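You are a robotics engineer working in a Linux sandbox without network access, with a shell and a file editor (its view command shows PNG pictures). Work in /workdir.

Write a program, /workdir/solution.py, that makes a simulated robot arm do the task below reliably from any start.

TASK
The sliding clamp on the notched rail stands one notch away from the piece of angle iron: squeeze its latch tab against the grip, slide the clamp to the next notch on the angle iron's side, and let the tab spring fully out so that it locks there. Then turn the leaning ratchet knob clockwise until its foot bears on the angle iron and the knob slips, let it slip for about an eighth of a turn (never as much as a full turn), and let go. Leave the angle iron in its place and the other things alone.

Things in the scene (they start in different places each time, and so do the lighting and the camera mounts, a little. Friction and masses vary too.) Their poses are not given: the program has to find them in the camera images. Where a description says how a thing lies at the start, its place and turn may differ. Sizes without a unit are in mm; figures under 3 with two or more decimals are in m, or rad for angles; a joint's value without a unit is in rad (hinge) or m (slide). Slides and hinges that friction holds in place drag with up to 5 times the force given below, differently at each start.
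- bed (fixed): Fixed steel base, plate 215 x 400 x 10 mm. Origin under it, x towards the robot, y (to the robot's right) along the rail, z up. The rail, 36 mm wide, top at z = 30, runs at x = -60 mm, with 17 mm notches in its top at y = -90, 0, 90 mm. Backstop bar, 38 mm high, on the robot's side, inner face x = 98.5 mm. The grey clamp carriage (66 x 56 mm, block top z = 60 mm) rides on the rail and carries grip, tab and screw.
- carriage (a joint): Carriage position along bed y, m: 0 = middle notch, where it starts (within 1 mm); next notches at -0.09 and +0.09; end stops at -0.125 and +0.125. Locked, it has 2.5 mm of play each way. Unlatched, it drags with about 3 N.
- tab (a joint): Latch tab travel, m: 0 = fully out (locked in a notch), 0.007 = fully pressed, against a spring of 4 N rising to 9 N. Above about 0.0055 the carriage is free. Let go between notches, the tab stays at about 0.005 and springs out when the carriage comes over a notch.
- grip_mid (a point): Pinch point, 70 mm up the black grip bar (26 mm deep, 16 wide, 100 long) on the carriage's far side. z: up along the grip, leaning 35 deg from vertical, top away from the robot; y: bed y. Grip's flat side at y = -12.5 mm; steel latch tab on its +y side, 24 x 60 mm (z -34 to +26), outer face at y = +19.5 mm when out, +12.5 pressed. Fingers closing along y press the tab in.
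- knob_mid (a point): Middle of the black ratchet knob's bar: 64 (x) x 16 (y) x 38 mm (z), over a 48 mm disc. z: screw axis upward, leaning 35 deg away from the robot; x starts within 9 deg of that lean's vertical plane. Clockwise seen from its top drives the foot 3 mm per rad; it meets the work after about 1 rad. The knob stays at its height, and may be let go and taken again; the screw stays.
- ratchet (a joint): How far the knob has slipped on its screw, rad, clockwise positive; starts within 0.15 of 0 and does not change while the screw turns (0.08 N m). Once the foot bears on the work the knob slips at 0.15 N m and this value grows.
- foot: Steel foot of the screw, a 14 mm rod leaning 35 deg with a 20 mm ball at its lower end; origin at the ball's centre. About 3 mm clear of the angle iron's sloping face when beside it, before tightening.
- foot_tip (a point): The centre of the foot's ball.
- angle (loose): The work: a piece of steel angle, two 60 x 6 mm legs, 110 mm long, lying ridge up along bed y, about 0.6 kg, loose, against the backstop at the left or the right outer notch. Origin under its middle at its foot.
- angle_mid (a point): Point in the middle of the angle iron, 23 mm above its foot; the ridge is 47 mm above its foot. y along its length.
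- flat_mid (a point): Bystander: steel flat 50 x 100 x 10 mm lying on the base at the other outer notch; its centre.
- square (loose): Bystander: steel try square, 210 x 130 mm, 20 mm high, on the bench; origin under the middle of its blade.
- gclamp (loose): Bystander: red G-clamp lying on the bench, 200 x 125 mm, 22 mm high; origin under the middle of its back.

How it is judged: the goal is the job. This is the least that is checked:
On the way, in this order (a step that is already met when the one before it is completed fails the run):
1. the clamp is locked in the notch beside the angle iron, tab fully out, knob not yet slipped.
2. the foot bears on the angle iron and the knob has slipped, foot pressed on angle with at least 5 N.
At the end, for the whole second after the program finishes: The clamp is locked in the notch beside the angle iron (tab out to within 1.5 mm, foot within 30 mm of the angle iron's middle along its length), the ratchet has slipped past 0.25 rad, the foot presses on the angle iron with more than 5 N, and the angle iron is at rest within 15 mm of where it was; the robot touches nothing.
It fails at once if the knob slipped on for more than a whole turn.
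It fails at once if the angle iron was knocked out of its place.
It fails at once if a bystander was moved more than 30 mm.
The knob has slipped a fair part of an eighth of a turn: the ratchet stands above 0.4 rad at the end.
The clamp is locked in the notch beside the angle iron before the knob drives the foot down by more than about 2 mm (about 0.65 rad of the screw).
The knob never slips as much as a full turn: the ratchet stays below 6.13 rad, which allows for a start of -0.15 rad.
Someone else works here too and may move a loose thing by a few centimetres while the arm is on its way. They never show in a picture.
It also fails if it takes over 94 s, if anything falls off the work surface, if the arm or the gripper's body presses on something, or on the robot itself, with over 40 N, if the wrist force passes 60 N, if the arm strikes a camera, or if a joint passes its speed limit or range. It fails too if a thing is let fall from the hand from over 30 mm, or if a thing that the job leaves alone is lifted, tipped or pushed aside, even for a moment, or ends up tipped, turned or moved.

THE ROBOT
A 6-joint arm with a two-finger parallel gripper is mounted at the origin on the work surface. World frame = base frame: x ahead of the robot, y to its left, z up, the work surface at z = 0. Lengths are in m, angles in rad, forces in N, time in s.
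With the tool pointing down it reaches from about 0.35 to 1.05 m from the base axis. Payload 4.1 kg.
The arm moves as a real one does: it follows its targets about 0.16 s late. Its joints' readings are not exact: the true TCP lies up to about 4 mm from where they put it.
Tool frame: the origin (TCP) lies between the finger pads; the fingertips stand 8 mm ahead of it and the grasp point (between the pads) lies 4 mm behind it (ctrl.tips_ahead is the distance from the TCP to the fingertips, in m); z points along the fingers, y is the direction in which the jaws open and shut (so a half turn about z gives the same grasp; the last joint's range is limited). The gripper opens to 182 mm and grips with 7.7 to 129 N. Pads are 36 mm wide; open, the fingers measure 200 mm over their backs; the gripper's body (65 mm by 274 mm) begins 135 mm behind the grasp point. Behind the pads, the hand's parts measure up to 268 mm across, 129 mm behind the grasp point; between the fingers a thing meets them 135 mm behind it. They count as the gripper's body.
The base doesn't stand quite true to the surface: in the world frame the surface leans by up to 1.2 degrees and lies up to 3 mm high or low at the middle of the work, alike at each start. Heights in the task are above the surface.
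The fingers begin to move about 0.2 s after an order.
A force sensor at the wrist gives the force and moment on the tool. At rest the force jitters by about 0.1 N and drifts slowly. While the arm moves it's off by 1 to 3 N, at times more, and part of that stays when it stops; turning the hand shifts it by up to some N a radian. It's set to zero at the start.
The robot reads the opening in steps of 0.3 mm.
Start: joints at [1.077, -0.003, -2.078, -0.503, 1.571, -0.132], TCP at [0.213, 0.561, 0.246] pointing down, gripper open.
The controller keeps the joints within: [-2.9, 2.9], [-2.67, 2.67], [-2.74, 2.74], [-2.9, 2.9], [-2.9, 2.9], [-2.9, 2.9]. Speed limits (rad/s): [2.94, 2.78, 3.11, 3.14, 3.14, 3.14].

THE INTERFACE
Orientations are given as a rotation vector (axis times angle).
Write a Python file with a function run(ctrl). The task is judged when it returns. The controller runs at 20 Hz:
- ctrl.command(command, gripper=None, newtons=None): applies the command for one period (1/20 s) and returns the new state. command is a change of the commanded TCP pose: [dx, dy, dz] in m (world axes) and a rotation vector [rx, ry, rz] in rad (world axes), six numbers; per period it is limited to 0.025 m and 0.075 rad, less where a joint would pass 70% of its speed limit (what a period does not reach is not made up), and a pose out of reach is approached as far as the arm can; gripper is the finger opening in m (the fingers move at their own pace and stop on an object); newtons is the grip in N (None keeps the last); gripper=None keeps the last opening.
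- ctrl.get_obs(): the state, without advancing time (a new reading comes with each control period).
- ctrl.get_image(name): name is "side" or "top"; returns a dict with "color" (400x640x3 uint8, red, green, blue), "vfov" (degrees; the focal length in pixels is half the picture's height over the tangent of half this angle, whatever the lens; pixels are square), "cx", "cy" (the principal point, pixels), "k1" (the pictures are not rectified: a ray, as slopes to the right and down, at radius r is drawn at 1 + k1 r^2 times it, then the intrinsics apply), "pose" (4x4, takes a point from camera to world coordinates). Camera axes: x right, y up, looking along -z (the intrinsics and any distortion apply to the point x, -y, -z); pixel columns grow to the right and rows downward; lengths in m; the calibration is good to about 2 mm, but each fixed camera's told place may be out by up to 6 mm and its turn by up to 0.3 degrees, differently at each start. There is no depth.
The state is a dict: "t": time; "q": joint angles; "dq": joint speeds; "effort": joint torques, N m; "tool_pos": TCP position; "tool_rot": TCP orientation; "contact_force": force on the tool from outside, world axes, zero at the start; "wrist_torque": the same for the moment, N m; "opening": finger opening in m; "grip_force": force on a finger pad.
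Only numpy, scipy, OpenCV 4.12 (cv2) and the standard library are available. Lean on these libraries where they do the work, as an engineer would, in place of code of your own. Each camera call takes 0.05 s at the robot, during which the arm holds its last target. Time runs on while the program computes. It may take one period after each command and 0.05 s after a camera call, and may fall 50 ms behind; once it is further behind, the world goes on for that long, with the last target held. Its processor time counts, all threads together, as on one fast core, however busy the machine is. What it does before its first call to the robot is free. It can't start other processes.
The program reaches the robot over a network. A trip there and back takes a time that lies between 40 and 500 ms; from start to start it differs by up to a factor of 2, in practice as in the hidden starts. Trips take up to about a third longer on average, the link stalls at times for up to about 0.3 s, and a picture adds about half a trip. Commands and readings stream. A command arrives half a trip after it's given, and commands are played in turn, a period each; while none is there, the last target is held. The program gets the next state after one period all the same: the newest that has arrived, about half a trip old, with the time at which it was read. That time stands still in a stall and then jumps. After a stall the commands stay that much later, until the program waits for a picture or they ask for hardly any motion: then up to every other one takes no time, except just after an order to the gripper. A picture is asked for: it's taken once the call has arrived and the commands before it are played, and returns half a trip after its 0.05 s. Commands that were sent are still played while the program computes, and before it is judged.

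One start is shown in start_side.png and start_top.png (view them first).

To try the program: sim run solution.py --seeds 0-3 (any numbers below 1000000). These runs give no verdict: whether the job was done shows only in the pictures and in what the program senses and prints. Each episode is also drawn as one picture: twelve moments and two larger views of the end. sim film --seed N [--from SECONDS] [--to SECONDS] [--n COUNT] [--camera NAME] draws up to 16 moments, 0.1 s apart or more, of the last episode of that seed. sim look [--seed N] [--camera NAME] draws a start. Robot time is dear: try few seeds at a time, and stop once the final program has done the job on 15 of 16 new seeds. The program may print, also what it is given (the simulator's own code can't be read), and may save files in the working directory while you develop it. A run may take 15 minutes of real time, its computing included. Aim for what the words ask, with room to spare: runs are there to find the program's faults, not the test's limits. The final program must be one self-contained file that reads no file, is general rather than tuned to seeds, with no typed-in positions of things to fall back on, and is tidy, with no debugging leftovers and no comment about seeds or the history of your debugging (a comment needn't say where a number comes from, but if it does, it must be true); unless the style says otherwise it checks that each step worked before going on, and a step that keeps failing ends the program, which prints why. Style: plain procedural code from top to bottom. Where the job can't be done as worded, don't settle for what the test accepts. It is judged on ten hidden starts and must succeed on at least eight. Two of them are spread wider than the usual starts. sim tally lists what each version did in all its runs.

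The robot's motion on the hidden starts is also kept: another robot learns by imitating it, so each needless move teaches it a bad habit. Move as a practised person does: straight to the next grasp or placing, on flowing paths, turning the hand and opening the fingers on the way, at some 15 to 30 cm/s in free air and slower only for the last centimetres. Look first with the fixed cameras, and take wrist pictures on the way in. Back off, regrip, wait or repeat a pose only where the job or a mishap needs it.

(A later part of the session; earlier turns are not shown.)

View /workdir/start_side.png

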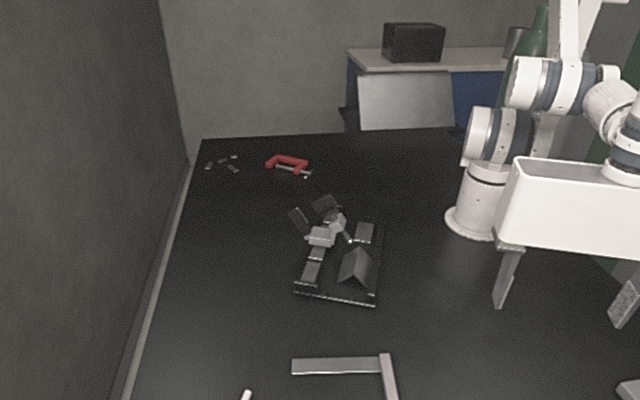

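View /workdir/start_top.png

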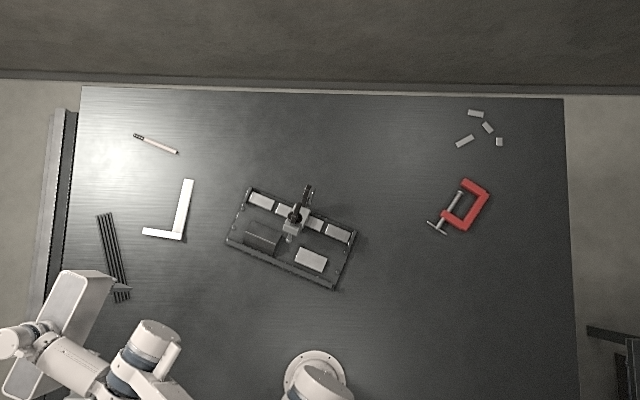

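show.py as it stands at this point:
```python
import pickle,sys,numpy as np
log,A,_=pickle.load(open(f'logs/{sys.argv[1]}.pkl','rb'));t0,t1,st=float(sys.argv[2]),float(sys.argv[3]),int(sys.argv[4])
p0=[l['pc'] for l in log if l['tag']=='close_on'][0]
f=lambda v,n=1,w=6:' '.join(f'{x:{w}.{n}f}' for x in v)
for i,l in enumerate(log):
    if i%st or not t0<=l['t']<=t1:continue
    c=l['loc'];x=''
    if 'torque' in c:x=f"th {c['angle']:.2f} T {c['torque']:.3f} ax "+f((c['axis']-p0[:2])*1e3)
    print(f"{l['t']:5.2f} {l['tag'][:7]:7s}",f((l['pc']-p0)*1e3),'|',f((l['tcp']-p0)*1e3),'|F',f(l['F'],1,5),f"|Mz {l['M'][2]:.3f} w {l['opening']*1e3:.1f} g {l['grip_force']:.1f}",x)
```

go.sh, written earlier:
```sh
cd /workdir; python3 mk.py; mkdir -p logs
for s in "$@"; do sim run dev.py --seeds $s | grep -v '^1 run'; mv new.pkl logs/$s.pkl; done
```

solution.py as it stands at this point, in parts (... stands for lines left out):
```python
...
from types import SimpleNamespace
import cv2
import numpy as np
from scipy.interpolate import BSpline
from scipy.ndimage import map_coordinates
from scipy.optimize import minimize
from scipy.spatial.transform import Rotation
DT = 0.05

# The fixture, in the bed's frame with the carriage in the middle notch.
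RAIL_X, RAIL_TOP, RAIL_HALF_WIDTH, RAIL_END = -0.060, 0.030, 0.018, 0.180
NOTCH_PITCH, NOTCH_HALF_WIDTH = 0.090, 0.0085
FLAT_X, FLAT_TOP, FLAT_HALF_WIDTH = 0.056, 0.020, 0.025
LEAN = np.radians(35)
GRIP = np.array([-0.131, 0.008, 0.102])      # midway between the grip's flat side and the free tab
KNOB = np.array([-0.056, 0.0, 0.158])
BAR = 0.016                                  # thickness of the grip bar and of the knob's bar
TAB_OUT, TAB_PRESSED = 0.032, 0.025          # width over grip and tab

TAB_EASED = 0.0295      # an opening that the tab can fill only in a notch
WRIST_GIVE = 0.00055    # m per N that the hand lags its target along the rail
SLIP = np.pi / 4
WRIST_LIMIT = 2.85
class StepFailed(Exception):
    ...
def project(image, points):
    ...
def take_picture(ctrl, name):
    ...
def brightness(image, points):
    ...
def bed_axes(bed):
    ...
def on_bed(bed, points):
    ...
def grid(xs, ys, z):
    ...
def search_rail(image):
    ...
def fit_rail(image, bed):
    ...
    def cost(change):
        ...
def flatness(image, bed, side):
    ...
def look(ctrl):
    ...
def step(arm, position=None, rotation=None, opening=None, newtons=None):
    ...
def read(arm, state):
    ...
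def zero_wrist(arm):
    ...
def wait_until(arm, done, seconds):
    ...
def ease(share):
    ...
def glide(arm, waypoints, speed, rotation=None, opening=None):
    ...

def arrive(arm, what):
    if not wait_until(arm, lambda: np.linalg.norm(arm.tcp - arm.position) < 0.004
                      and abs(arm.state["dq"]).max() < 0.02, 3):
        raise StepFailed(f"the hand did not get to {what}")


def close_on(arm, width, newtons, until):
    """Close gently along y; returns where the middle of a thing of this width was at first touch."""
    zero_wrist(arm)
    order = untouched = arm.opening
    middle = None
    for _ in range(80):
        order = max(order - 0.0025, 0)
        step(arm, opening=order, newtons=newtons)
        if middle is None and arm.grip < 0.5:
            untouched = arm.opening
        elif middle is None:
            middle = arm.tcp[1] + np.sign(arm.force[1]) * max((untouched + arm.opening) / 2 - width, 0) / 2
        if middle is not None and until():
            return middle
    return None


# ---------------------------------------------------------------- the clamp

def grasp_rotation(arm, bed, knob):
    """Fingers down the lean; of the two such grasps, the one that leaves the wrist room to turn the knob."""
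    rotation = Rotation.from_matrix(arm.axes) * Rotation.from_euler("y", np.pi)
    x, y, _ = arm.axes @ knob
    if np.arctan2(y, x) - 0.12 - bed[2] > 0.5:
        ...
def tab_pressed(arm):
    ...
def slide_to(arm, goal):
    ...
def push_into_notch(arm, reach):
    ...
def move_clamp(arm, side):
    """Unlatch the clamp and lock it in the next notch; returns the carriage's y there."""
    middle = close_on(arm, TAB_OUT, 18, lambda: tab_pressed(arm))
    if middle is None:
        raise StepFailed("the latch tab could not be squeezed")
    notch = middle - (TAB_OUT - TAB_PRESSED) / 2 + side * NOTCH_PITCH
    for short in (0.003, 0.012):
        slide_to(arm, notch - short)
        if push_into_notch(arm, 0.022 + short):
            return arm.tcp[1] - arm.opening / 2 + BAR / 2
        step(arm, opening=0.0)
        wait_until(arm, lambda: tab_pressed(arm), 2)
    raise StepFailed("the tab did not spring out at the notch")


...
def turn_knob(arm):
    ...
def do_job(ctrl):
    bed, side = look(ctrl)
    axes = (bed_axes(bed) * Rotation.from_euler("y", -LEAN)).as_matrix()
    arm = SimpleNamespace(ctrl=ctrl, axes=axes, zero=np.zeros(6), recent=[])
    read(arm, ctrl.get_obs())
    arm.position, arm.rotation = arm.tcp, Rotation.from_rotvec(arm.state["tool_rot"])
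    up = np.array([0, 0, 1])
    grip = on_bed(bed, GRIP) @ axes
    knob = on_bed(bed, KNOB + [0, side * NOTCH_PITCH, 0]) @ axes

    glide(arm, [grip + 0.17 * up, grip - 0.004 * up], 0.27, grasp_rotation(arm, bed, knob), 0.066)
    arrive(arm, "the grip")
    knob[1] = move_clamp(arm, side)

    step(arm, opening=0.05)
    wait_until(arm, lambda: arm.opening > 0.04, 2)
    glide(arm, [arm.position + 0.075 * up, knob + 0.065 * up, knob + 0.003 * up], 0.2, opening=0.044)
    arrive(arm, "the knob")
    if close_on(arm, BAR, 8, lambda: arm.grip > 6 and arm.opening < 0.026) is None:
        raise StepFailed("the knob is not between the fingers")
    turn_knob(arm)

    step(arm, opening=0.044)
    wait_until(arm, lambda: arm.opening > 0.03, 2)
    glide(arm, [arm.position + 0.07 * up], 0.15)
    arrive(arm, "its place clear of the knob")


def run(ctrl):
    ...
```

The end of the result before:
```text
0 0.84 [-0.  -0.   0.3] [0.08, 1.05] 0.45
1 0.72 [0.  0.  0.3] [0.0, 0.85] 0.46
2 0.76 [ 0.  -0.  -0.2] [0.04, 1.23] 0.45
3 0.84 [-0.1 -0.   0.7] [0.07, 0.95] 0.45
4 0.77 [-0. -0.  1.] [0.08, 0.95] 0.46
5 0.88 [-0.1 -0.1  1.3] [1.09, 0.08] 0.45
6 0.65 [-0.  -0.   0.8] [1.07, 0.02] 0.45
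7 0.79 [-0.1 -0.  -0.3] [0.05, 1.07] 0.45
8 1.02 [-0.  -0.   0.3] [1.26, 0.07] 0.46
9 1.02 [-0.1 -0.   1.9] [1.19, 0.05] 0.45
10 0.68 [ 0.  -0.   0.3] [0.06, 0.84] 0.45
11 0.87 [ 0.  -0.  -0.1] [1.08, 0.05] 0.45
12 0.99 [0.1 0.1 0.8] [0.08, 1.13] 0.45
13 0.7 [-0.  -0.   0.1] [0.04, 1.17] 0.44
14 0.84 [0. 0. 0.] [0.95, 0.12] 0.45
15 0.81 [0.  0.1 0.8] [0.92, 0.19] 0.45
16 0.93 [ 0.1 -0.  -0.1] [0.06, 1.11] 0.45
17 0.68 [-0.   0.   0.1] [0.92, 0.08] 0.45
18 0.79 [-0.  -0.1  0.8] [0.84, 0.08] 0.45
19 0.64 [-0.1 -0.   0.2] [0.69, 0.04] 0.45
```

```bash
cd /workdir; bash go.sh 0 5; python3 show.py 0 4.3 11 1
```

```bash
cd /workdir; python3 show.py 0 11 30 2; 
```

```bash
cd /workdir; python3 show.py 5 4 30 2; 
```

```text
seed 0: ran (9.98 s, 0.23 s of it while the program computed)
  peaks (forces smoothed over 0.04 s; joint_speed as a share of its limit): {'wrist_N': 18.73, 'joint_speed': 0.19}
  printed:
    Stopped: the latch tab could not be squeezed
seed 0 drawn, picture: /workdir/pics/film_22_0.png
seed 5: ran (9.72 s, 0.41 s of it while the program computed)
  peaks (forces smoothed over 0.04 s; joint_speed as a share of its limit): {'wrist_N': 20.38, 'joint_speed': 0.16}
  printed:
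    Stopped: the latch tab could not be squeezed
seed 5 drawn, picture: /workdir/pics/film_23_5.png
 4.32 w_arriv    0.0    0.0    0.0 |    1.1   -1.1    2.5 |F  -3.2   2.5  -0.9 |Mz -0.053 w 66.0 g 0.0 
 4.37 w_arriv    0.0    0.0    0.0 |    0.8   -1.1    1.6 |F  -3.0   2.7  -1.2 |Mz -0.046 w 66.0 g 0.0 
 4.41 w_arriv    0.0    0.0    0.0 |    0.6   -1.0    1.2 |F  -2.9   2.5  -0.8 |Mz -0.038 w 66.0 g 0.0 
 4.47 w_arriv    0.0    0.0    0.0 |    0.4   -1.0    1.1 |F  -3.2   2.4  -0.5 |Mz -0.043 w 66.0 g 0.0 
 4.52 close_o    0.0    0.0    0.0 |    0.3   -1.0    1.1 |F   0.0   0.1   0.5 |Mz 0.001 w 66.0 g 0.0 
 4.57 close_o    0.0    0.0    0.0 |    0.2   -1.0    1.1 |F   0.0   0.1   0.6 |Mz -0.002 w 66.0 g 0.0 
 4.60 close_o    0.0    0.0    0.0 |    0.2   -0.9    1.1 |F   0.0   0.1   0.6 |Mz 0.005 w 66.0 g 0.0 
 4.66 close_o    0.0    0.0    0.0 |    0.2   -0.9    1.0 |F   0.2   0.2   0.6 |Mz -0.010 w 66.0 g 0.0 
 4.72 close_o    0.0    0.0    0.0 |    0.3   -0.9    0.9 |F   0.2   0.1   0.6 |Mz 0.000 w 66.0 g 0.0 
 4.77 close_o    0.0    0.0    0.0 |    0.3   -0.9    0.8 |F   0.2   0.3   0.4 |Mz -0.006 w 66.0 g 0.0 
 4.82 close_o    0.0    0.0    0.0 |    0.3   -0.9    0.8 |F   0.1   0.1   0.5 |Mz 0.005 w 66.0 g 0.0 
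 4.88 close_o    0.0    0.0    0.0 |    0.3   -0.9    0.7 |F   0.1   0.2   0.5 |Mz -0.009 w 66.0 g 0.0 
 4.92 close_o    0.0    0.0    0.0 |    0.3   -0.9    0.7 |F   0.2   0.2   0.5 |Mz 0.011 w 64.7 g 0.0 
 4.96 close_o    0.0    0.0    0.0 |    0.3   -0.9    0.7 |F   0.1   0.1   0.5 |Mz 0.009 w 63.1 g 0.0 
 5.02 close_o    0.0    0.0    0.0 |    0.3   -0.9    0.7 |F   0.2   0.2   0.5 |Mz 0.014 w 60.5 g 0.0 
 5.07 close_o    0.0    0.0    0.0 |    0.3   -0.9    0.6 |F   0.1   0.2   0.5 |Mz 0.011 w 57.9 g 0.0 
 5.12 close_o    0.0    0.0    0.0 |    0.3   -0.6    0.7 |F   0.3   0.5   0.1 |Mz 0.011 w 55.3 g 0.0 
 5.17 close_o    0.0    0.0    0.0 |    0.3   -0.2    0.7 |F   0.2   0.9   0.3 |Mz 0.003 w 52.9 g 0.0 
 5.22 close_o    0.0    0.0    0.0 |    0.2    0.2    0.7 |F   0.2   0.5   0.8 |Mz 0.008 w 50.0 g 0.0 
 5.27 close_o    0.0    0.0    0.0 |    0.2    0.3    0.7 |F   0.2   0.5   0.8 |Mz -0.002 w 47.9 g 0.0 
 5.32 close_o    0.0    0.0    0.0 |    0.2    0.4    0.7 |F   0.2   0.3   0.6 |Mz 0.002 w 45.6 g 0.0 
 5.38 close_o    0.0    0.0    0.0 |    0.2    0.4    0.7 |F   0.3   0.1   0.6 |Mz 0.017 w 42.7 g 0.0 
 5.42 close_o    0.0    0.0    0.0 |    0.2    0.4    0.7 |F   0.2   0.2   0.6 |Mz -0.002 w 40.6 g 0.0 
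 5.47 close_o    0.0    0.0    0.0 |    0.2    0.4    0.7 |F   0.3   0.2   0.6 |Mz 0.002 w 38.0 g 0.0 
 5.50 close_o    0.0    0.0    0.0 |    0.2    0.1    0.7 |F  -1.0 -12.5  -0.3 |Mz 0.096 w 36.4 g 5.7 
 5.53 close_o    0.0    0.0    0.0 |    0.2    0.1    0.7 |F  -1.6  -9.5  -0.4 |Mz 0.066 w 35.1 g 5.0 
 5.59 close_o    0.0    0.0    0.0 |    0.2    0.1    0.7 |F  -2.4 -12.7  -0.7 |Mz 0.121 w 32.0 g 8.4 
 5.66 close_o    0.0    0.0    0.0 |    0.2   -0.4    0.7 |F  -4.1 -18.8  -1.6 |Mz 0.210 w 28.8 g 18.0 
 5.72 close_o    0.0    0.0    0.0 |    0.2   -0.7    0.7 |F  -1.3 -17.1  -2.9 |Mz 0.249 w 28.3 g 18.0 
 5.77 close_o    0.0    0.0    0.0 |    0.2   -0.7    0.7 |F  -1.3 -17.9  -3.0 |Mz 0.245 w 28.3 g 18.0 
 5.82 close_o    0.0    0.0    0.0 |    0.2   -0.7    0.7 |F  -1.3 -18.1  -2.9 |Mz 0.250 w 28.3 g 18.0 
 5.88 close_o    0.0    0.0    0.0 |    0.2   -0.7    0.7 |F  -1.2 -18.0  -2.9 |Mz 0.245 w 28.3 g 18.0 
 5.92 close_o    0.0    0.0    0.0 |    0.2   -0.7    0.7 |F  -1.2 -18.1  -2.9 |Mz 0.249 w 28.3 g 18.0 
 5.97 close_o    0.0    0.0    0.0 |    0.2   -0.7    0.7 |F  -1.2 -18.1  -2.9 |Mz 0.252 w 28.3 g 18.0 
 6.01 close_o    0.0    0.0    0.0 |    0.2   -0.7    0.7 |F  -1.1 -18.1  -2.9 |Mz 0.257 w 28.3 g 18.0 
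 6.08 close_o    0.0    0.0    0.0 |    0.2   -0.7    0.7 |F  -1.1 -18.0  -2.9 |Mz 0.257 w 28.3 g 18.0 
 6.12 close_o    0.0    0.0    0.0 |    0.2   -0.7    0.7 |F  -1.2 -18.0  -2.9 |Mz 0.248 w 28.3 g 18.0 
 6.17 close_o    0.0    0.0    0.0 |    0.2   -0.7    0.7 |F  -1.1 -18.1  -3.0 |Mz 0.255 w 28.3 g 18.0 
 6.20 close_o    0.0    0.0    0.0 |    0.2   -0.7    0.7 |F  -1.2 -18.1  -2.9 |Mz 0.252 w 28.3 g 18.0 
 6.27 close_o    0.0    0.0    0.0 |    0.2   -0.7    0.7 |F  -1.2 -17.9  -2.9 |Mz 0.247 w 28.3 g 18.0 
 6.33 close_o    0.0    0.0    0.0 |    0.2   -0.7    0.7 |F  -1.2 -18.0  -2.9 |Mz 0.242 w 28.3 g 18.0 
 6.35 close_o    0.0    0.0    0.0 |    0.2   -0.7    0.7 |F  -1.2 -18.1  -2.9 |Mz 0.251 w 28.3 g 18.0 
 6.42 close_o    0.0    0.0    0.0 |    0.2   -0.7    0.7 |F  -1.2 -18.1  -3.0 |Mz 0.255 w 28.3 g 18.0 
 6.47 close_o    0.0    0.0    0.0 |    0.2   -0.7    0.7 |F  -1.1 -18.1  -2.9 |Mz 0.257 w 28.3 g 18.0 
 6.50 close_o    0.0    0.0    0.0 |    0.2   -0.7    0.7 |F  -1.2 -18.1  -2.9 |Mz 0.250 w 28.3 g 18.0 
 6.56 close_o    0.0    0.0    0.0 |    0.2   -0.7    0.7 |F  -1.3 -18.0  -3.0 |Mz 0.242 w 28.3 g 18.0 
 6.62 close_o    0.0    0.0    0.0 |    0.2   -0.7    0.7 |F  -1.2 -18.2  -2.9 |Mz 0.253 w 28.3 g 18.0 
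 6.67 close_o    0.0    0.0    0.0 |    0.2   -0.7    0.7 |F  -1.2 -18.0  -2.9 |Mz 0.254 w 28.3 g 18.0 
 6.72 close_o    0.0    0.0    0.0 |    0.2   -0.7    0.7 |F  -1.1 -18.0  -3.0 |Mz 0.244 w 28.3 g 18.0 
 6.75 close_o    0.0    0.0    0.0 |    0.2   -0.7    0.7 |F  -1.2 -18.1  -2.8 |Mz 0.257 w 28.3 g 18.0 
 6.83 close_o    0.0    0.0    0.0 |    0.2   -0.7    0.7 |F  -1.2 -18.1  -2.9 |Mz 0.254 w 28.3 g 18.0 
 6.88 close_o    0.0    0.0    0.0 |    0.2   -0.7    0.7 |F  -1.2 -18.0  -2.9 |Mz 0.237 w 28.3 g 18.0 
 6.92 close_o    0.0    0.0    0.0 |    0.2   -0.7    0.7 |F  -1.2 -18.1  -3.0 |Mz 0.256 w 28.3 g 18.0 
 6.95 close_o    0.0    0.0    0.0 |    0.2   -0.7    0.7 |F  -1.1 -18.1  -2.9 |Mz 0.243 w 28.3 g 18.0 
 7.02 close_o    0.0    0.0    0.0 |    0.2   -0.7    0.7 |F  -1.2 -18.1  -3.0 |Mz 0.254 w 28.3 g 18.0 
 7.07 close_o    0.0    0.0    0.0 |    0.2   -0.7    0.7 |F  -1.2 -18.0  -2.9 |Mz 0.258 w 28.3 g 18.0 
 7.12 close_o    0.0    0.0    0.0 |    0.2   -0.7    0.7 |F  -1.2 -18.0  -2.9 |Mz 0.252 w 28.3 g 18.0 
 7.16 close_o    0.0    0.0    0.0 |    0.2   -0.7    0.7 |F  -1.2 -18.1  -2.9 |Mz 0.252 w 28.3 g 18.0 
 7.22 close_o    0.0    0.0    0.0 |    0.2   -0.7    0.7 |F  -1.2 -18.0  -3.0 |Mz 0.248 w 28.3 g 18.0 
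 7.27 close_o    0.0    0.0    0.0 |    0.2   -0.7    0.7 |F  -1.1 -18.0  -3.0 |Mz 0.255 w 28.3 g 18.0 
 7.32 close_o    0.0    0.0    0.0 |    0.2   -0.7    0.7 |F  -1.2 -18.0  -3.0 |Mz 0.245 w 28.3 g 18.0 
 7.37 close_o    0.0    0.0    0.0 |    0.2   -0.7    0.7 |F  -1.2 -18.1  -3.0 |Mz 0.251 w 28.3 g 18.0 
 7.41 close_o    0.0    0.0    0.0 |    0.2   -0.7    0.7 |F  -1.1 -18.0  -2.9 |Mz 0.252 w 28.3 g 18.0 
 7.45 close_o    0.0    0.0    0.0 |    0.2   -0.7    0.7 |F  -1.2 -18.0  -2.9 |Mz 0.250 w 28.3 g 18.0 
 7.53 close_o    0.0    0.0    0.0 |    0.2   -0.7    0.7 |F  -1.2 -18.0  -2.9 |Mz 0.250 w 28.3 g 18.0 
 7.56 close_o    0.0    0.0    0.0 |    0.2   -0.7    0.7 |F  -1.3 -18.0  -2.9 |Mz 0.255 w 28.3 g 18.0 
 7.62 close_o    0.0    0.0    0.0 |    0.2   -0.7    0.7 |F  -1.2 -18.1  -3.0 |Mz 0.264 w 28.3 g 18.0 
 7.67 close_o    0.0    0.0    0.0 |    0.2   -0.7    0.7 |F  -1.2 -18.1  -2.9 |Mz 0.241 w 28.3 g 18.0 
 7.71 close_o    0.0    0.0    0.0 |    0.2   -0.7    0.7 |F  -1.1 -18.0  -2.9 |Mz 0.241 w 28.3 g 18.0 
 7.74 close_o    0.0    0.0    0.0 |    0.2   -0.7    0.7 |F  -1.2 -18.1  -2.9 |Mz 0.244 w 28.3 g 18.0 
 7.81 close_o    0.0    0.0    0.0 |    0.2   -0.7    0.7 |F  -1.3 -18.0  -2.9 |Mz 0.251 w 28.3 g 18.0 
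 7.87 close_o    0.0    0.0    0.0 |    0.2   -0.7    0.7 |F  -1.2 -18.0  -2.9 |Mz 0.251 w 28.3 g 18.0 
 7.92 close_o    0.0    0.0    0.0 |    0.2   -0.7    0.7 |F  -1.2 -18.1  -2.9 |Mz 0.248 w 28.3 g 18.0 
 7.97 close_o    0.0    0.0    0.0 |    0.2   -0.7    0.7 |F  -1.2 -18.0  -3.0 |Mz 0.261 w 28.3 g 18.0 
 8.02 close_o    0.0    0.0    0.0 |    0.2   -0.7    0.7 |F  -1.2 -18.0  -2.8 |Mz 0.262 w 28.3 g 18.0 
 8.05 close_o    0.0    0.0    0.0 |    0.2   -0.7    0.7 |F  -1.3 -18.2  -3.0 |Mz 0.238 w 28.3 g 18.0 
 8.10 close_o    0.0    0.0    0.0 |    0.2   -0.7    0.7 |F  -1.2 -18.2  -2.8 |Mz 0.253 w 28.3 g 18.0 
 8.14 close_o    0.0    0.0    0.0 |    0.2   -0.7    0.7 |F  -1.2 -18.1  -2.8 |Mz 0.252 w 28.3 g 18.0 
 8.22 close_o    0.0    0.0    0.0 |    0.2   -0.7    0.7 |F  -1.2 -18.0  -2.9 |Mz 0.247 w 28.3 g 18.0 
 8.25 close_o    0.0    0.0    0.0 |    0.2   -0.7    0.7 |F  -1.2 -18.0  -2.8 |Mz 0.239 w 28.3 g 18.0 
 8.32 close_o    0.0    0.0    0.0 |    0.2   -0.7    0.7 |F  -1.2 -18.2  -2.9 |Mz 0.256 w 28.3 g 18.0 
 8.37 close_o    0.0    0.0    0.0 |    0.2   -0.7    0.7 |F  -1.3 -18.0  -2.9 |Mz 0.239 w 28.3 g 18.0 
 8.43 close_o    0.0    0.0    0.0 |    0.2   -0.7    0.7 |F  -1.3 -18.1  -2.9 |Mz 0.250 w 28.3 g 18.0 
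 8.47 close_o    0.0    0.0    0.0 |    0.2   -0.7    0.7 |F  -1.2 -18.1  -2.8 |Mz 0.247 w 28.3 g 18.0
```

```text
 4.00 w_arriv    0.0    0.0    0.0 |    0.4   -0.6    4.0 |F  -2.6   0.8   0.2 |Mz -0.076 w 66.0 g 0.0 
 4.11 w_arriv    0.0    0.0    0.0 |    0.2   -0.5    2.5 |F  -2.2   0.7   0.6 |Mz -0.076 w 66.0 g 0.0 
 4.20 close_o    0.0    0.0    0.0 |    0.0   -0.4    2.2 |F   0.1  -0.1   0.0 |Mz 0.005 w 66.0 g 0.0 
 4.32 close_o    0.0    0.0    0.0 |    0.0   -0.3    1.9 |F   0.1  -0.0  -0.1 |Mz 0.024 w 66.0 g 0.0 
 4.42 close_o    0.0    0.0    0.0 |   -0.0   -0.3    1.1 |F  -0.1  -0.1   0.3 |Mz 0.003 w 66.0 g 0.0 
 4.50 close_o    0.0    0.0    0.0 |   -0.0   -0.3    0.8 |F  -0.1  -0.3   0.3 |Mz -0.004 w 66.0 g 0.0 
 4.62 close_o    0.0    0.0    0.0 |    0.0   -0.3    0.7 |F  -0.0  -0.1   0.4 |Mz -0.008 w 65.0 g 0.0 
 4.72 close_o    0.0    0.0    0.0 |    0.0   -0.3    0.7 |F   0.0  -0.1   0.4 |Mz 0.005 w 61.0 g 0.0 
 4.80 close_o    0.0    0.0    0.0 |    0.0   -0.3    0.6 |F  -0.1  -0.1   0.2 |Mz 0.000 w 57.4 g 0.0 
 4.92 close_o    0.0    0.0    0.0 |    0.0   -0.3    0.6 |F  -0.0  -0.1   0.3 |Mz 0.006 w 51.9 g 0.0 
 5.03 close_o    0.0    0.0    0.0 |    0.1   -0.3    0.6 |F  -0.0  -0.2   0.4 |Mz -0.004 w 47.7 g 0.0 
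 5.12 close_o    0.0    0.0    0.0 |    0.1   -0.3    0.6 |F   0.0  -0.1   0.4 |Mz -0.003 w 43.0 g 0.0 
 5.22 close_o    0.0    0.0    0.0 |    0.1   -0.3    0.6 |F   0.0  -0.0   0.4 |Mz 0.007 w 38.0 g 0.0 
 5.32 close_o    0.0    0.0    0.0 |    0.0   -0.6    0.6 |F  -0.1  -7.9  -0.1 |Mz 0.081 w 33.0 g 4.4 
 5.42 close_o    0.0    0.0    0.0 |   -0.0   -1.2    0.6 |F   4.9 -20.9   2.6 |Mz 0.303 w 28.6 g 18.3 
 5.53 close_o    0.0    0.0    0.0 |   -0.0   -1.3    0.6 |F   6.4 -18.9   2.6 |Mz 0.294 w 28.3 g 18.0 
 5.61 close_o    0.0    0.0    0.0 |   -0.0   -1.3    0.6 |F   6.5 -18.9   2.5 |Mz 0.296 w 28.3 g 18.0 
 5.70 close_o    0.0    0.0    0.0 |   -0.0   -1.3    0.6 |F   6.4 -18.8   2.6 |Mz 0.297 w 28.3 g 18.0 
 5.79 close_o    0.0    0.0    0.0 |   -0.0   -1.3    0.6 |F   6.5 -18.8   2.7 |Mz 0.311 w 28.3 g 18.0 
 5.92 close_o    0.0    0.0    0.0 |   -0.0   -1.3    0.6 |F   6.5 -18.8   2.7 |Mz 0.298 w 28.3 g 18.0 
 6.02 close_o    0.0    0.0    0.0 |   -0.0   -1.3    0.6 |F   6.5 -18.9   2.6 |Mz 0.296 w 28.3 g 18.0 
 6.12 close_o    0.0    0.0    0.0 |   -0.0   -1.3    0.6 |F   6.5 -18.8   2.7 |Mz 0.283 w 28.3 g 18.0 
 6.21 close_o    0.0    0.0    0.0 |   -0.0   -1.3    0.6 |F   6.4 -18.8   2.6 |Mz 0.304 w 28.3 g 18.0 
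 6.33 close_o    0.0    0.0    0.0 |   -0.0   -1.3    0.6 |F   6.5 -18.9   2.7 |Mz 0.299 w 28.3 g 18.0 
 6.42 close_o    0.0    0.0    0.0 |   -0.0   -1.3    0.6 |F   6.5 -18.9   2.7 |Mz 0.295 w 28.3 g 18.0 
 6.52 close_o    0.0    0.0    0.0 |   -0.0   -1.3    0.6 |F   6.5 -18.9   2.7 |Mz 0.285 w 28.3 g 18.0 
 6.60 close_o    0.0    0.0    0.0 |   -0.0   -1.3    0.6 |F   6.4 -18.8   2.6 |Mz 0.302 w 28.3 g 18.0 
 6.70 close_o    0.0    0.0    0.0 |   -0.0   -1.3    0.6 |F   6.4 -18.8   2.7 |Mz 0.290 w 28.3 g 18.0 
 6.81 close_o    0.0    0.0    0.0 |   -0.0   -1.3    0.6 |F   6.5 -18.8   2.7 |Mz 0.288 w 28.3 g 18.0 
 6.92 close_o    0.0    0.0    0.0 |   -0.0   -1.3    0.6 |F   6.4 -18.8   2.6 |Mz 0.299 w 28.3 g 18.0 
 7.00 close_o    0.0    0.0    0.0 |   -0.0   -1.3    0.6 |F   6.4 -18.8   2.7 |Mz 0.300 w 28.3 g 18.0 
 7.10 close_o    0.0    0.0    0.0 |   -0.0   -1.3    0.6 |F   6.4 -18.8   2.7 |Mz 0.297 w 28.3 g 18.0 
 7.22 close_o    0.0    0.0    0.0 |   -0.0   -1.3    0.6 |F   6.5 -18.7   2.6 |Mz 0.296 w 28.3 g 18.0 
 7.32 close_o    0.0    0.0    0.0 |   -0.0   -1.3    0.6 |F   6.5 -18.9   2.8 |Mz 0.298 w 28.3 g 18.0 
 7.40 close_o    0.0    0.0    0.0 |   -0.0   -1.3    0.6 |F   6.5 -18.8   2.8 |Mz 0.307 w 28.3 g 18.0 
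 7.52 close_o    0.0    0.0    0.0 |   -0.0   -1.3    0.6 |F   6.4 -18.8   2.6 |Mz 0.295 w 28.3 g 18.0 
 7.62 close_o    0.0    0.0    0.0 |   -0.0   -1.3    0.6 |F   6.6 -18.7   2.6 |Mz 0.296 w 28.3 g 18.0 
 7.72 close_o    0.0    0.0    0.0 |   -0.0   -1.3    0.6 |F   6.5 -18.8   2.6 |Mz 0.290 w 28.3 g 18.0 
 7.83 close_o    0.0    0.0    0.0 |   -0.0   -1.3    0.6 |F   6.5 -18.9   2.7 |Mz 0.298 w 28.3 g 18.0 
 7.92 close_o    0.0    0.0    0.0 |   -0.0   -1.3    0.6 |F   6.5 -18.8   2.7 |Mz 0.294 w 28.3 g 18.0 
 8.02 close_o    0.0    0.0    0.0 |   -0.0   -1.3    0.6 |F   6.5 -18.9   2.7 |Mz 0.290 w 28.3 g 18.0 
 8.12 close_o    0.0    0.0    0.0 |   -0.0   -1.3    0.6 |F   6.5 -18.7   2.6 |Mz 0.304 w 28.3 g 18.0
```

```bash
cd /workdir; python3 - <<'E'
s=open('solution.py').read()
a=s.index('def close_on');b=s.index('# ---------------------------------------------------------------- the clamp')
s=s[:a]+'''def close_on(arm, width, squeezed_width, newtons, until):
    """Close gently on a thing whose +y side may yield, centring the hand on it from the first touch.

    Returns the y of that centre, or None if the grasp does not come about.
    """
    zero_wrist(arm)
    order = untouched = arm.opening
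    centre = None
    for _ in range(80):
        order = max(order - 0.0025, 0)
        shift = 0 if centre is None else np.clip(centre - arm.position[1], -0.0012, 0.0012)
        step(arm, arm.position + [0, shift, 0], opening=order, newtons=newtons)
        if centre is None and arm.grip < 0.5:
            untouched = arm.opening
        elif centre is None:
            spare = max((untouched + arm.opening) / 2 - width, 0)
            centre = arm.tcp[1] + (np.sign(arm.force[1]) * spare - (width - squeezed_width)) / 2
        elif shift == 0 and until():
            return centre
    return None


'''+s[b:]
s=s.replace("elif shift == 0 and until()","elif abs(shift) < 0.001 and until()")
s=s.replace('''    middle = close_on(arm, TAB_OUT, 18, lambda: tab_pressed(arm))
    if middle is None:''','''    centre = close_on(arm, TAB_OUT, TAB_PRESSED, 20, lambda: tab_pressed(arm))
    if centre is None:''').replace("notch = middle - (TAB_OUT - TAB_PRESSED) / 2 + side","notch = centre + side")
s=s.replace("close_on(arm, BAR, 8,","close_on(arm, BAR, BAR, 8,")
s=s.replace("0.008, 0.102])      # midway between the grip's flat side and the free tab","0.0045, 0.102])     # midway between the grip's flat side and the pressed tab")
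open('solution.py','w').write(s)
E
bash go.sh 0 5; python3 show.py 0 5.2 11 1
```

```bash
cd /workdir; python3 show.py 0 11 30 2; 
```

```bash
cd /workdir; python3 show.py 5 5 30 2; 
```

```text
seed 0: ran (27.09 s, 0.23 s of it while the program computed)
  peaks (forces smoothed over 0.04 s; joint_speed as a share of its limit): {'wrist_N': 45.82, 'joint_speed': 0.19}
seed 0 drawn, picture: /workdir/pics/film_24_0.png
seed 5: ran (20.79 s, 0.17 s of it while the program computed)
  peaks (forces smoothed over 0.04 s; joint_speed as a share of its limit): {'wrist_N': 45.58, 'joint_speed': 0.18}
seed 5 drawn, picture: /workdir/pics/film_25_5.png
 5.22 close_o    0.0    0.0    0.0 |    0.2    0.1    0.7 |F   0.2   0.5   0.7 |Mz 0.008 w 50.0 g 0.0 
 5.27 close_o    0.0    0.0    0.0 |    0.2    0.3    0.7 |F   0.2   0.5   0.7 |Mz -0.002 w 47.9 g 0.0 
 5.32 close_o    0.0    0.0    0.0 |    0.2    0.4    0.7 |F   0.2   0.3   0.5 |Mz 0.001 w 45.6 g 0.0 
 5.38 close_o    0.0    0.0    0.0 |    0.2    0.4    0.7 |F   0.3   0.1   0.6 |Mz 0.017 w 42.7 g 0.0 
 5.42 close_o    0.0    0.0    0.0 |    0.2    0.4    0.7 |F   0.3   0.1   0.5 |Mz -0.002 w 40.6 g 0.0 
 5.47 close_o    0.0    0.0    0.0 |    0.2    0.4    0.7 |F   0.3   0.2   0.6 |Mz 0.002 w 38.0 g 0.0 
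 5.50 close_o    0.0    0.0    0.0 |    0.2    0.4    0.7 |F   0.2   0.2   0.5 |Mz -0.002 w 36.4 g 0.0 
 5.53 close_o    0.0    0.0    0.0 |    0.2    0.4    0.7 |F   0.2   0.2   0.5 |Mz -0.010 w 34.8 g 0.0 
 5.59 close_o    0.0    0.0    0.0 |    0.1    1.2    0.7 |F   1.2   7.8   0.7 |Mz 0.108 w 32.0 g 6.5 
 5.66 close_o    0.0   -1.2    0.0 |    0.2    1.0    0.7 |F  -0.6  -3.8  -0.1 |Mz 0.116 w 28.6 g 9.9 
 5.72 close_o    0.0   -1.6    0.0 |    0.2    0.9    0.7 |F  -2.0  -7.2  -0.6 |Mz 0.140 w 25.7 g 13.1 
 5.77 slide_t    0.0   -1.9    0.0 |    0.1    0.9    0.7 |F  -2.1  -6.6  -0.6 |Mz 0.205 w 24.9 g 20.0 
 5.82 slide_t    0.0   -2.6    0.0 |    0.1    0.9    0.7 |F  -2.0  -6.8  -0.3 |Mz 0.212 w 24.9 g 19.9 
 5.88 slide_t    0.0   -3.7    0.0 |    0.1    0.9    0.7 |F  -1.9  -6.8  -0.3 |Mz 0.207 w 24.9 g 19.9 
 5.92 slide_t    0.0   -5.3    0.0 |    0.1    0.9    0.7 |F  -2.0  -6.8  -0.3 |Mz 0.210 w 24.9 g 19.9 
 5.97 slide_t    0.0   -7.3    0.0 |    0.1    0.9    0.7 |F  -2.0  -6.7  -0.4 |Mz 0.212 w 24.9 g 19.9 
 6.01 slide_t    0.0   -9.7    0.0 |    0.1    0.9    0.7 |F  -1.9  -6.7  -0.4 |Mz 0.217 w 24.9 g 19.9 
 6.08 slide_t    0.0  -12.5    0.0 |    0.2    0.9    0.7 |F  -2.0  -6.7  -0.4 |Mz 0.217 w 24.9 g 19.9 
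 6.12 slide_t    0.0  -15.6    0.0 |    0.1    0.9    0.7 |F  -2.0  -6.7  -0.4 |Mz 0.208 w 24.9 g 19.9 
 6.17 slide_t    0.0  -19.0    0.0 |    0.1    0.9    0.7 |F  -1.9  -6.7  -0.4 |Mz 0.216 w 24.9 g 19.9 
 6.20 slide_t    0.0  -22.7    0.0 |    0.1    0.9    0.7 |F  -2.0  -6.7  -0.4 |Mz 0.212 w 24.9 g 19.9 
 6.27 slide_t    0.0  -26.7    0.0 |    0.1    0.9    0.7 |F  -2.0  -6.6  -0.4 |Mz 0.207 w 24.9 g 19.9 
 6.33 slide_t    0.0  -30.8    0.0 |    0.1    0.9    0.7 |F  -0.8  -3.7   0.4 |Mz 0.225 w 24.9 g 19.9 
 6.35 slide_t    0.0  -35.3    0.0 |    0.1    0.9    0.7 |F   3.8  -2.2   5.9 |Mz 0.310 w 24.9 g 19.9 
 6.42 slide_t    0.0  -39.9    0.0 |    0.1   -0.0    0.6 |F   7.8   9.8  23.0 |Mz 0.395 w 24.9 g 20.0 
 6.47 slide_t    0.0  -45.2    0.0 |    0.2   -1.7    0.7 |F   3.7  11.4  20.1 |Mz 0.384 w 24.9 g 20.0 
 6.50 slide_t    0.0  -50.7    0.0 |    0.2   -3.3    0.7 |F   7.1  10.5  18.2 |Mz 0.400 w 24.9 g 20.0 
 6.56 slide_t    0.0  -56.0    0.0 |    0.1   -6.4    0.7 |F  16.0  11.3  20.4 |Mz 0.371 w 24.9 g 20.0 
 6.62 slide_t    0.0  -61.3    0.0 |   -0.0  -10.7    0.7 |F  23.6  10.3  21.1 |Mz 0.331 w 24.9 g 20.0 
 6.67 slide_t    0.0  -66.3    0.0 |   -0.1  -15.0    0.7 |F  28.3  10.1  21.5 |Mz 0.269 w 24.9 g 20.0 
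 6.72 slide_t    0.0  -71.2    0.0 |   -0.2  -19.4    0.7 |F  31.5  10.7  24.1 |Mz 0.195 w 24.9 g 19.9 
 6.75 slide_t    0.0  -75.8    0.0 |   -0.2  -22.5    0.7 |F  31.9  10.9  22.9 |Mz 0.211 w 24.9 g 19.9 
 6.83 slide_t    0.0  -80.1    0.0 |   -0.1  -30.0    0.7 |F  32.8  10.8  23.3 |Mz 0.210 w 24.9 g 19.9 
 6.88 slide_t    0.0  -84.1    0.0 |   -0.1  -35.3    0.8 |F  34.4  10.4  23.6 |Mz 0.189 w 24.9 g 19.9 
 6.92 slide_t    0.0  -87.7    0.0 |   -0.1  -40.7    0.8 |F  36.6  10.3  24.0 |Mz 0.177 w 24.9 g 19.9 
 6.95 slide_t    0.0  -90.9    0.0 |   -0.1  -43.3    0.8 |F  36.9  10.6  24.2 |Mz 0.167 w 24.9 g 19.9 
 7.02 slide_t    0.0  -93.7    0.0 |   -0.1  -50.3    0.8 |F  37.2  10.4  24.4 |Mz 0.149 w 24.9 g 19.9 
 7.07 slide_t    0.0  -95.9    0.0 |   -0.1  -55.3    0.8 |F  38.1  10.2  24.3 |Mz 0.157 w 24.9 g 20.0 
 7.12 slide_t    0.0  -97.7    0.0 |   -0.2  -60.1    0.8 |F  38.0   9.5  23.2 |Mz 0.139 w 24.9 g 20.0 
 7.16 slide_t    0.0  -99.0    0.0 |   -0.2  -64.0    0.8 |F  36.7   9.2  23.7 |Mz 0.141 w 24.9 g 20.0 
 7.22 slide_t    0.0  -99.7    0.0 |   -0.2  -68.9    0.8 |F  36.6   9.0  22.2 |Mz 0.156 w 24.9 g 20.2 
 7.27 slide_t    0.0  -99.8    0.0 |   -0.2  -72.8    0.9 |F  38.1   9.1  23.9 |Mz 0.118 w 24.9 g 20.0 
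 7.32 w_slide    0.0  -99.8    0.0 |   -0.3  -76.2    0.9 |F  37.7   9.7  23.4 |Mz 0.104 w 24.9 g 20.0 
 7.37 w_slide    0.0  -99.8    0.0 |   -0.2  -79.2    0.9 |F  38.9   9.3  24.2 |Mz 0.117 w 24.9 g 20.0 
 7.41 w_slide    0.0  -99.8    0.0 |   -0.2  -81.4    0.9 |F  37.8   9.1  21.5 |Mz 0.139 w 24.9 g 19.9 
 7.45 w_slide    0.0  -99.8    0.0 |   -0.3  -83.2    0.9 |F  38.4   9.3  23.3 |Mz 0.122 w 24.9 g 20.0 
 7.53 w_slide    0.0  -99.8    0.0 |   -0.3  -85.6    0.8 |F  37.9   8.7  24.2 |Mz 0.127 w 24.9 g 20.0 
 7.56 w_slide    0.0  -99.8    0.0 |   -0.3  -86.3    0.9 |F  37.9   8.7  23.6 |Mz 0.133 w 24.9 g 20.0 
 7.62 w_slide    0.0  -99.8    0.0 |   -0.3  -87.0    0.9 |F  37.5   8.9  22.9 |Mz 0.138 w 24.9 g 20.0 
 7.67 w_slide    0.0  -99.8    0.0 |   -0.3  -87.2    0.9 |F  37.6   9.1  23.0 |Mz 0.116 w 24.9 g 20.0 
 7.71 w_slide    0.0  -99.8    0.0 |   -0.3  -87.3    0.9 |F  37.4   9.1  23.0 |Mz 0.117 w 24.9 g 20.0 
 7.74 w_slide    0.0  -99.8    0.0 |   -0.3  -87.3    0.9 |F  37.3   9.2  23.0 |Mz 0.121 w 24.9 g 20.0 
 7.81 w_slide    0.0  -99.8    0.0 |   -0.3  -87.3    0.9 |F  37.1   9.2  22.9 |Mz 0.130 w 24.9 g 20.0 
 7.87 w_slide    0.0  -99.8    0.0 |   -0.3  -87.3    0.9 |F  37.2   9.2  22.9 |Mz 0.130 w 24.9 g 20.0 
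 7.92 w_slide    0.0  -99.8    0.0 |   -0.3  -87.3    0.9 |F  37.2   9.2  22.9 |Mz 0.128 w 24.9 g 20.0 
 7.97 w_slide    0.0  -99.8    0.0 |   -0.3  -87.3    0.9 |F  37.2   9.2  22.8 |Mz 0.141 w 24.9 g 20.0 
 8.02 w_slide    0.0  -99.8    0.0 |   -0.3  -87.3    0.9 |F  37.2   9.2  22.9 |Mz 0.142 w 24.9 g 20.0 
 8.05 w_slide    0.0  -99.8    0.0 |   -0.3  -87.3    0.9 |F  37.1   9.1  22.8 |Mz 0.118 w 24.9 g 20.0 
 8.10 w_slide    0.0  -99.8    0.0 |   -0.3  -87.3    0.9 |F  37.2   9.0  22.9 |Mz 0.133 w 24.9 g 20.0 
 8.14 w_slide    0.0  -99.8    0.0 |   -0.3  -87.3    0.9 |F  37.2   9.2  23.0 |Mz 0.132 w 24.9 g 20.0 
 8.22 w_slide    0.0  -99.8    0.0 |   -0.3  -87.3    0.9 |F  37.2   9.2  22.9 |Mz 0.127 w 24.9 g 20.0 
 8.25 w_slide    0.0  -99.8    0.0 |   -0.3  -87.3    0.9 |F  37.2   9.2  23.0 |Mz 0.119 w 24.9 g 20.0 
 8.32 push_in    0.0  -99.1    0.0 |   -0.3  -87.3    0.9 |F  37.2   9.1  22.9 |Mz 0.136 w 24.9 g 20.0 
 8.37 push_in    0.0  -98.3    0.0 |   -0.3  -87.3    0.9 |F  37.1   9.2  22.8 |Mz 0.119 w 24.9 g 20.0 
 8.43 push_in    0.0  -97.6    0.0 |   -0.3  -87.3    0.9 |F  37.1   9.2  22.9 |Mz 0.130 w 24.9 g 20.0 
 8.47 push_in    0.0  -96.8    0.0 |   -0.3  -87.3    0.9 |F  37.2   9.2  22.9 |Mz 0.127 w 24.9 g 20.0 
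 8.49 push_in    0.0  -96.1    0.0 |   -0.3  -87.3    0.9 |F  37.1   9.2  22.9 |Mz 0.134 w 24.9 g 20.0 
 8.57 push_in    0.0  -95.3    0.0 |   -0.3  -87.3    0.9 |F  37.2   9.1  22.9 |Mz 0.127 w 24.9 g 20.0 
 8.62 push_in    0.0  -94.6    0.0 |   -0.3  -87.3    0.9 |F  37.1   9.2  22.9 |Mz 0.119 w 24.9 g 20.0 
 8.66 push_in    0.0  -93.8    0.0 |   -0.3  -87.3    0.9 |F  37.1   9.2  22.8 |Mz 0.138 w 24.9 g 20.0 
 8.72 push_in    0.0  -93.1    0.0 |   -0.5  -87.1    0.5 |F   4.0  10.2   5.6 |Mz 0.020 w 27.0 g 4.5 
 8.77 push_in    0.0  -92.3    0.0 |   -0.6  -87.2    0.3 |F   2.6   8.3   7.4 |Mz 0.026 w 28.6 g 4.2 
 8.82 push_in    0.0  -91.6    0.0 |   -0.7  -87.2    0.1 |F   1.8   6.1   6.0 |Mz 0.023 w 29.3 g 3.1 
 8.86 push_in    0.0  -90.8    0.0 |   -0.7  -87.3    0.1 |F   1.6   5.1   5.2 |Mz 0.029 w 29.3 g 2.7 
 8.93 push_in    0.0  -90.1    0.0 |   -0.7  -87.3    0.1 |F   1.6   4.5   5.2 |Mz 0.024 w 29.6 g 2.3 
 8.96 push_in    0.0  -89.3    0.0 |   -0.7  -87.3    0.1 |F   1.4   4.4   5.2 |Mz 0.025 w 29.6 g 2.2 
 9.03 push_in    0.0  -88.6    0.0 |   -0.7  -87.3    0.1 |F   1.6   4.3   5.1 |Mz 0.029 w 29.6 g 2.2 
 9.07 push_in    0.0  -87.8    0.0 |   -0.7  -87.3    0.1 |F   1.5   4.3   5.1 |Mz 0.030 w 29.6 g 2.2 
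 9.12 push_in    0.0  -87.1    0.0 |   -0.7  -87.4    0.1 |F   1.5   6.3   5.8 |Mz 0.038 w 29.6 g 3.1 
 9.15 push_in    0.0  -86.3    0.0 |   -0.7  -87.4    0.1 |F   1.8   6.4   6.1 |Mz 0.031 w 29.6 g 3.2 
 9.21 push_in    0.0  -85.6    0.0 |   -0.6  -87.4    0.1 |F   2.3   6.4   5.9 |Mz 0.022 w 29.6 g 3.2 
 9.27 push_in    0.0  -84.8    0.0 |   -0.6  -87.4    0.1 |F   2.5   6.2   6.2 |Mz 0.030 w 29.6 g 3.1 
 9.32 push_in    0.0  -84.1    0.0 |   -0.6  -87.4    0.1 |F   2.9   6.1   6.3 |Mz 0.020 w 29.6 g 3.1 
 9.38 push_in    0.0  -83.3    0.0 |   -0.6  -87.4    0.1 |F   3.1   6.0   6.4 |Mz 0.012 w 29.6 g 3.1 
 9.42 push_in    0.0  -82.6    0.0 |   -0.6  -87.4    0.1 |F   3.3   6.1   6.3 |Mz 0.003 w 29.6 g 3.1 
 9.45 push_in    0.0  -81.8    0.0 |   -0.6  -87.4    0.1 |F   3.5   6.1   6.4 |Mz -0.004 w 29.6 g 3.0 
 9.52 push_in    0.0  -81.1    0.0 |   -0.6  -87.4    0.1 |F   3.4   6.0   5.6 |Mz 0.001 w 29.6 g 3.0 
 9.57 push_in    0.0  -80.3    0.0 |   -0.6  -87.4    0.1 |F   3.3   6.0   5.3 |Mz -0.002 w 29.6 g 2.9 
 9.62 push_in    0.0  -79.6    0.0 |   -0.6  -87.4    0.1 |F   3.5   6.0   5.5 |Mz -0.019 w 29.6 g 2.9 
 9.68 push_in    0.0  -78.8    0.0 |   -0.6  -87.4    0.1 |F   4.1   5.3   5.4 |Mz -0.027 w 29.6 g 2.8 
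 9.72 push_in    0.0  -78.1    0.0 |   -0.7  -87.2    0.1 |F   0.3   0.5   0.1 |Mz 0.008 w 29.6 g 0.2 
 9.78 push_in    0.0  -77.3    0.0 |   -0.7  -86.5   -0.2 |F   0.0  -0.1   0.6 |Mz 0.006 w 29.6 g 0.0 
 9.82 push_in    0.0  -76.6    0.0 |   -0.7  -85.5   -0.9 |F  -0.1  -0.2   1.1 |Mz 0.006 w 29.6 g 0.0 
 9.88 push_in    0.0  -75.8    0.0 |   -0.6  -84.9   -1.4 |F  -2.0  -6.1   5.7 |Mz 0.020 w 29.6 g 2.8 
 9.92 push_in    0.0  -75.1    0.0 |   -0.5  -84.8   -1.4 |F  -7.9 -10.0  -1.4 |Mz -0.051 w 29.6 g 5.0 
 9.96 push_in    0.0  -74.3    0.0 |   -0.5  -84.6   -1.5 |F  -8.8 -10.8  -1.8 |Mz -0.053 w 29.6 g 5.5 
10.02 move_cl    0.0  -74.3    0.0 |   -0.5  -83.9   -1.5 |F  -7.8 -10.6  -1.1 |Mz -0.045 w 29.6 g 5.3 
10.05 w_move_    0.0  -74.3    0.0 |   -0.5  -83.5   -1.5 |F  -8.7 -10.9  -1.9 |Mz -0.047 w 29.6 g 5.3 
10.10 w_move_    0.0  -74.3    0.0 |   -0.5  -83.0   -1.5 |F  -8.8 -10.9  -1.1 |Mz -0.054 w 29.6 g 5.3 
10.18 w_move_    0.0  -74.3    0.0 |   -0.5  -82.1   -1.5 |F  -9.3 -11.0  -1.5 |Mz -0.070 w 29.6 g 5.3 
10.22 w_move_    0.0  -74.3    0.0 |   -0.5  -81.6   -1.5 |F  -9.4 -10.8  -1.9 |Mz -0.061 w 29.6 g 5.3 
10.26 w_move_    0.0  -74.3    0.0 |   -0.5  -81.1   -1.5 |F  -9.6 -10.7  -2.1 |Mz -0.072 w 29.6 g 5.3 
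10.31 w_move_    0.0  -74.3    0.0 |   -0.5  -80.5   -1.5 |F -10.1 -10.3  -1.8 |Mz -0.072 w 29.6 g 5.3 
10.38 w_move_    0.0  -74.3    0.0 |   -0.5  -80.0   -1.5 |F -10.1 -10.4  -1.9 |Mz -0.075 w 29.6 g 5.3 
10.42 w_move_    0.0  -74.3    0.0 |   -0.5  -79.8   -1.6 |F -10.0 -10.6  -1.9 |Mz -0.064 w 29.6 g 5.3 
10.47 w_move_    0.0  -74.3    0.0 |   -0.6  -79.6   -1.5 |F  -8.9 -14.4   1.0 |Mz 0.163 w 24.6 g 24.5 
10.53 slide_t    0.0  -74.5    0.0 |   -0.6  -79.3   -1.6 |F  -7.5  -7.6  -1.0 |Mz 0.155 w 24.9 g 20.0 
10.57 slide_t    0.0  -75.2    0.0 |   -0.6  -79.2   -1.6 |F  -8.4  -9.5  -1.6 |Mz 0.156 w 24.9 g 20.0 
10.61 slide_t    0.0  -76.1    0.0 |   -0.6  -79.2   -1.5 |F  -8.6  -8.5  -1.7 |Mz 0.156 w 24.9 g 20.0 
10.66 slide_t    0.0  -77.4    0.0 |   -0.6  -79.2   -1.6 |F  -8.7  -8.5  -1.6 |Mz 0.156 w 24.9 g 20.0 
10.72 slide_t    0.0  -79.0    0.0 |   -0.6  -79.2   -1.6 |F  -8.6  -8.6  -1.6 |Mz 0.139 w 24.9 g 20.0 
10.77 slide_t    0.0  -80.7    0.0 |   -0.6  -79.2   -1.6 |F  -8.5  -8.6  -1.7 |Mz 0.148 w 24.9 g 20.0 
10.81 slide_t    0.0  -82.7    0.0 |   -0.6  -79.2   -1.6 |F  -8.6  -8.6  -1.7 |Mz 0.143 w 24.9 g 20.0 
10.88 slide_t    0.0  -84.8    0.0 |   -0.6  -79.2   -1.5 |F  -8.6  -8.6  -1.7 |Mz 0.159 w 24.9 g 20.0 
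10.92 slide_t    0.0  -86.9    0.0 |   -0.6  -79.2   -1.6 |F  -8.6  -8.6  -1.7 |Mz 0.132 w 24.9 g 20.0 
10.97 slide_t    0.0  -89.0    0.0 |   -0.6  -79.2   -1.6 |F  -8.5  -8.6  -1.7 |Mz 0.137 w 24.9 g 20.0
```

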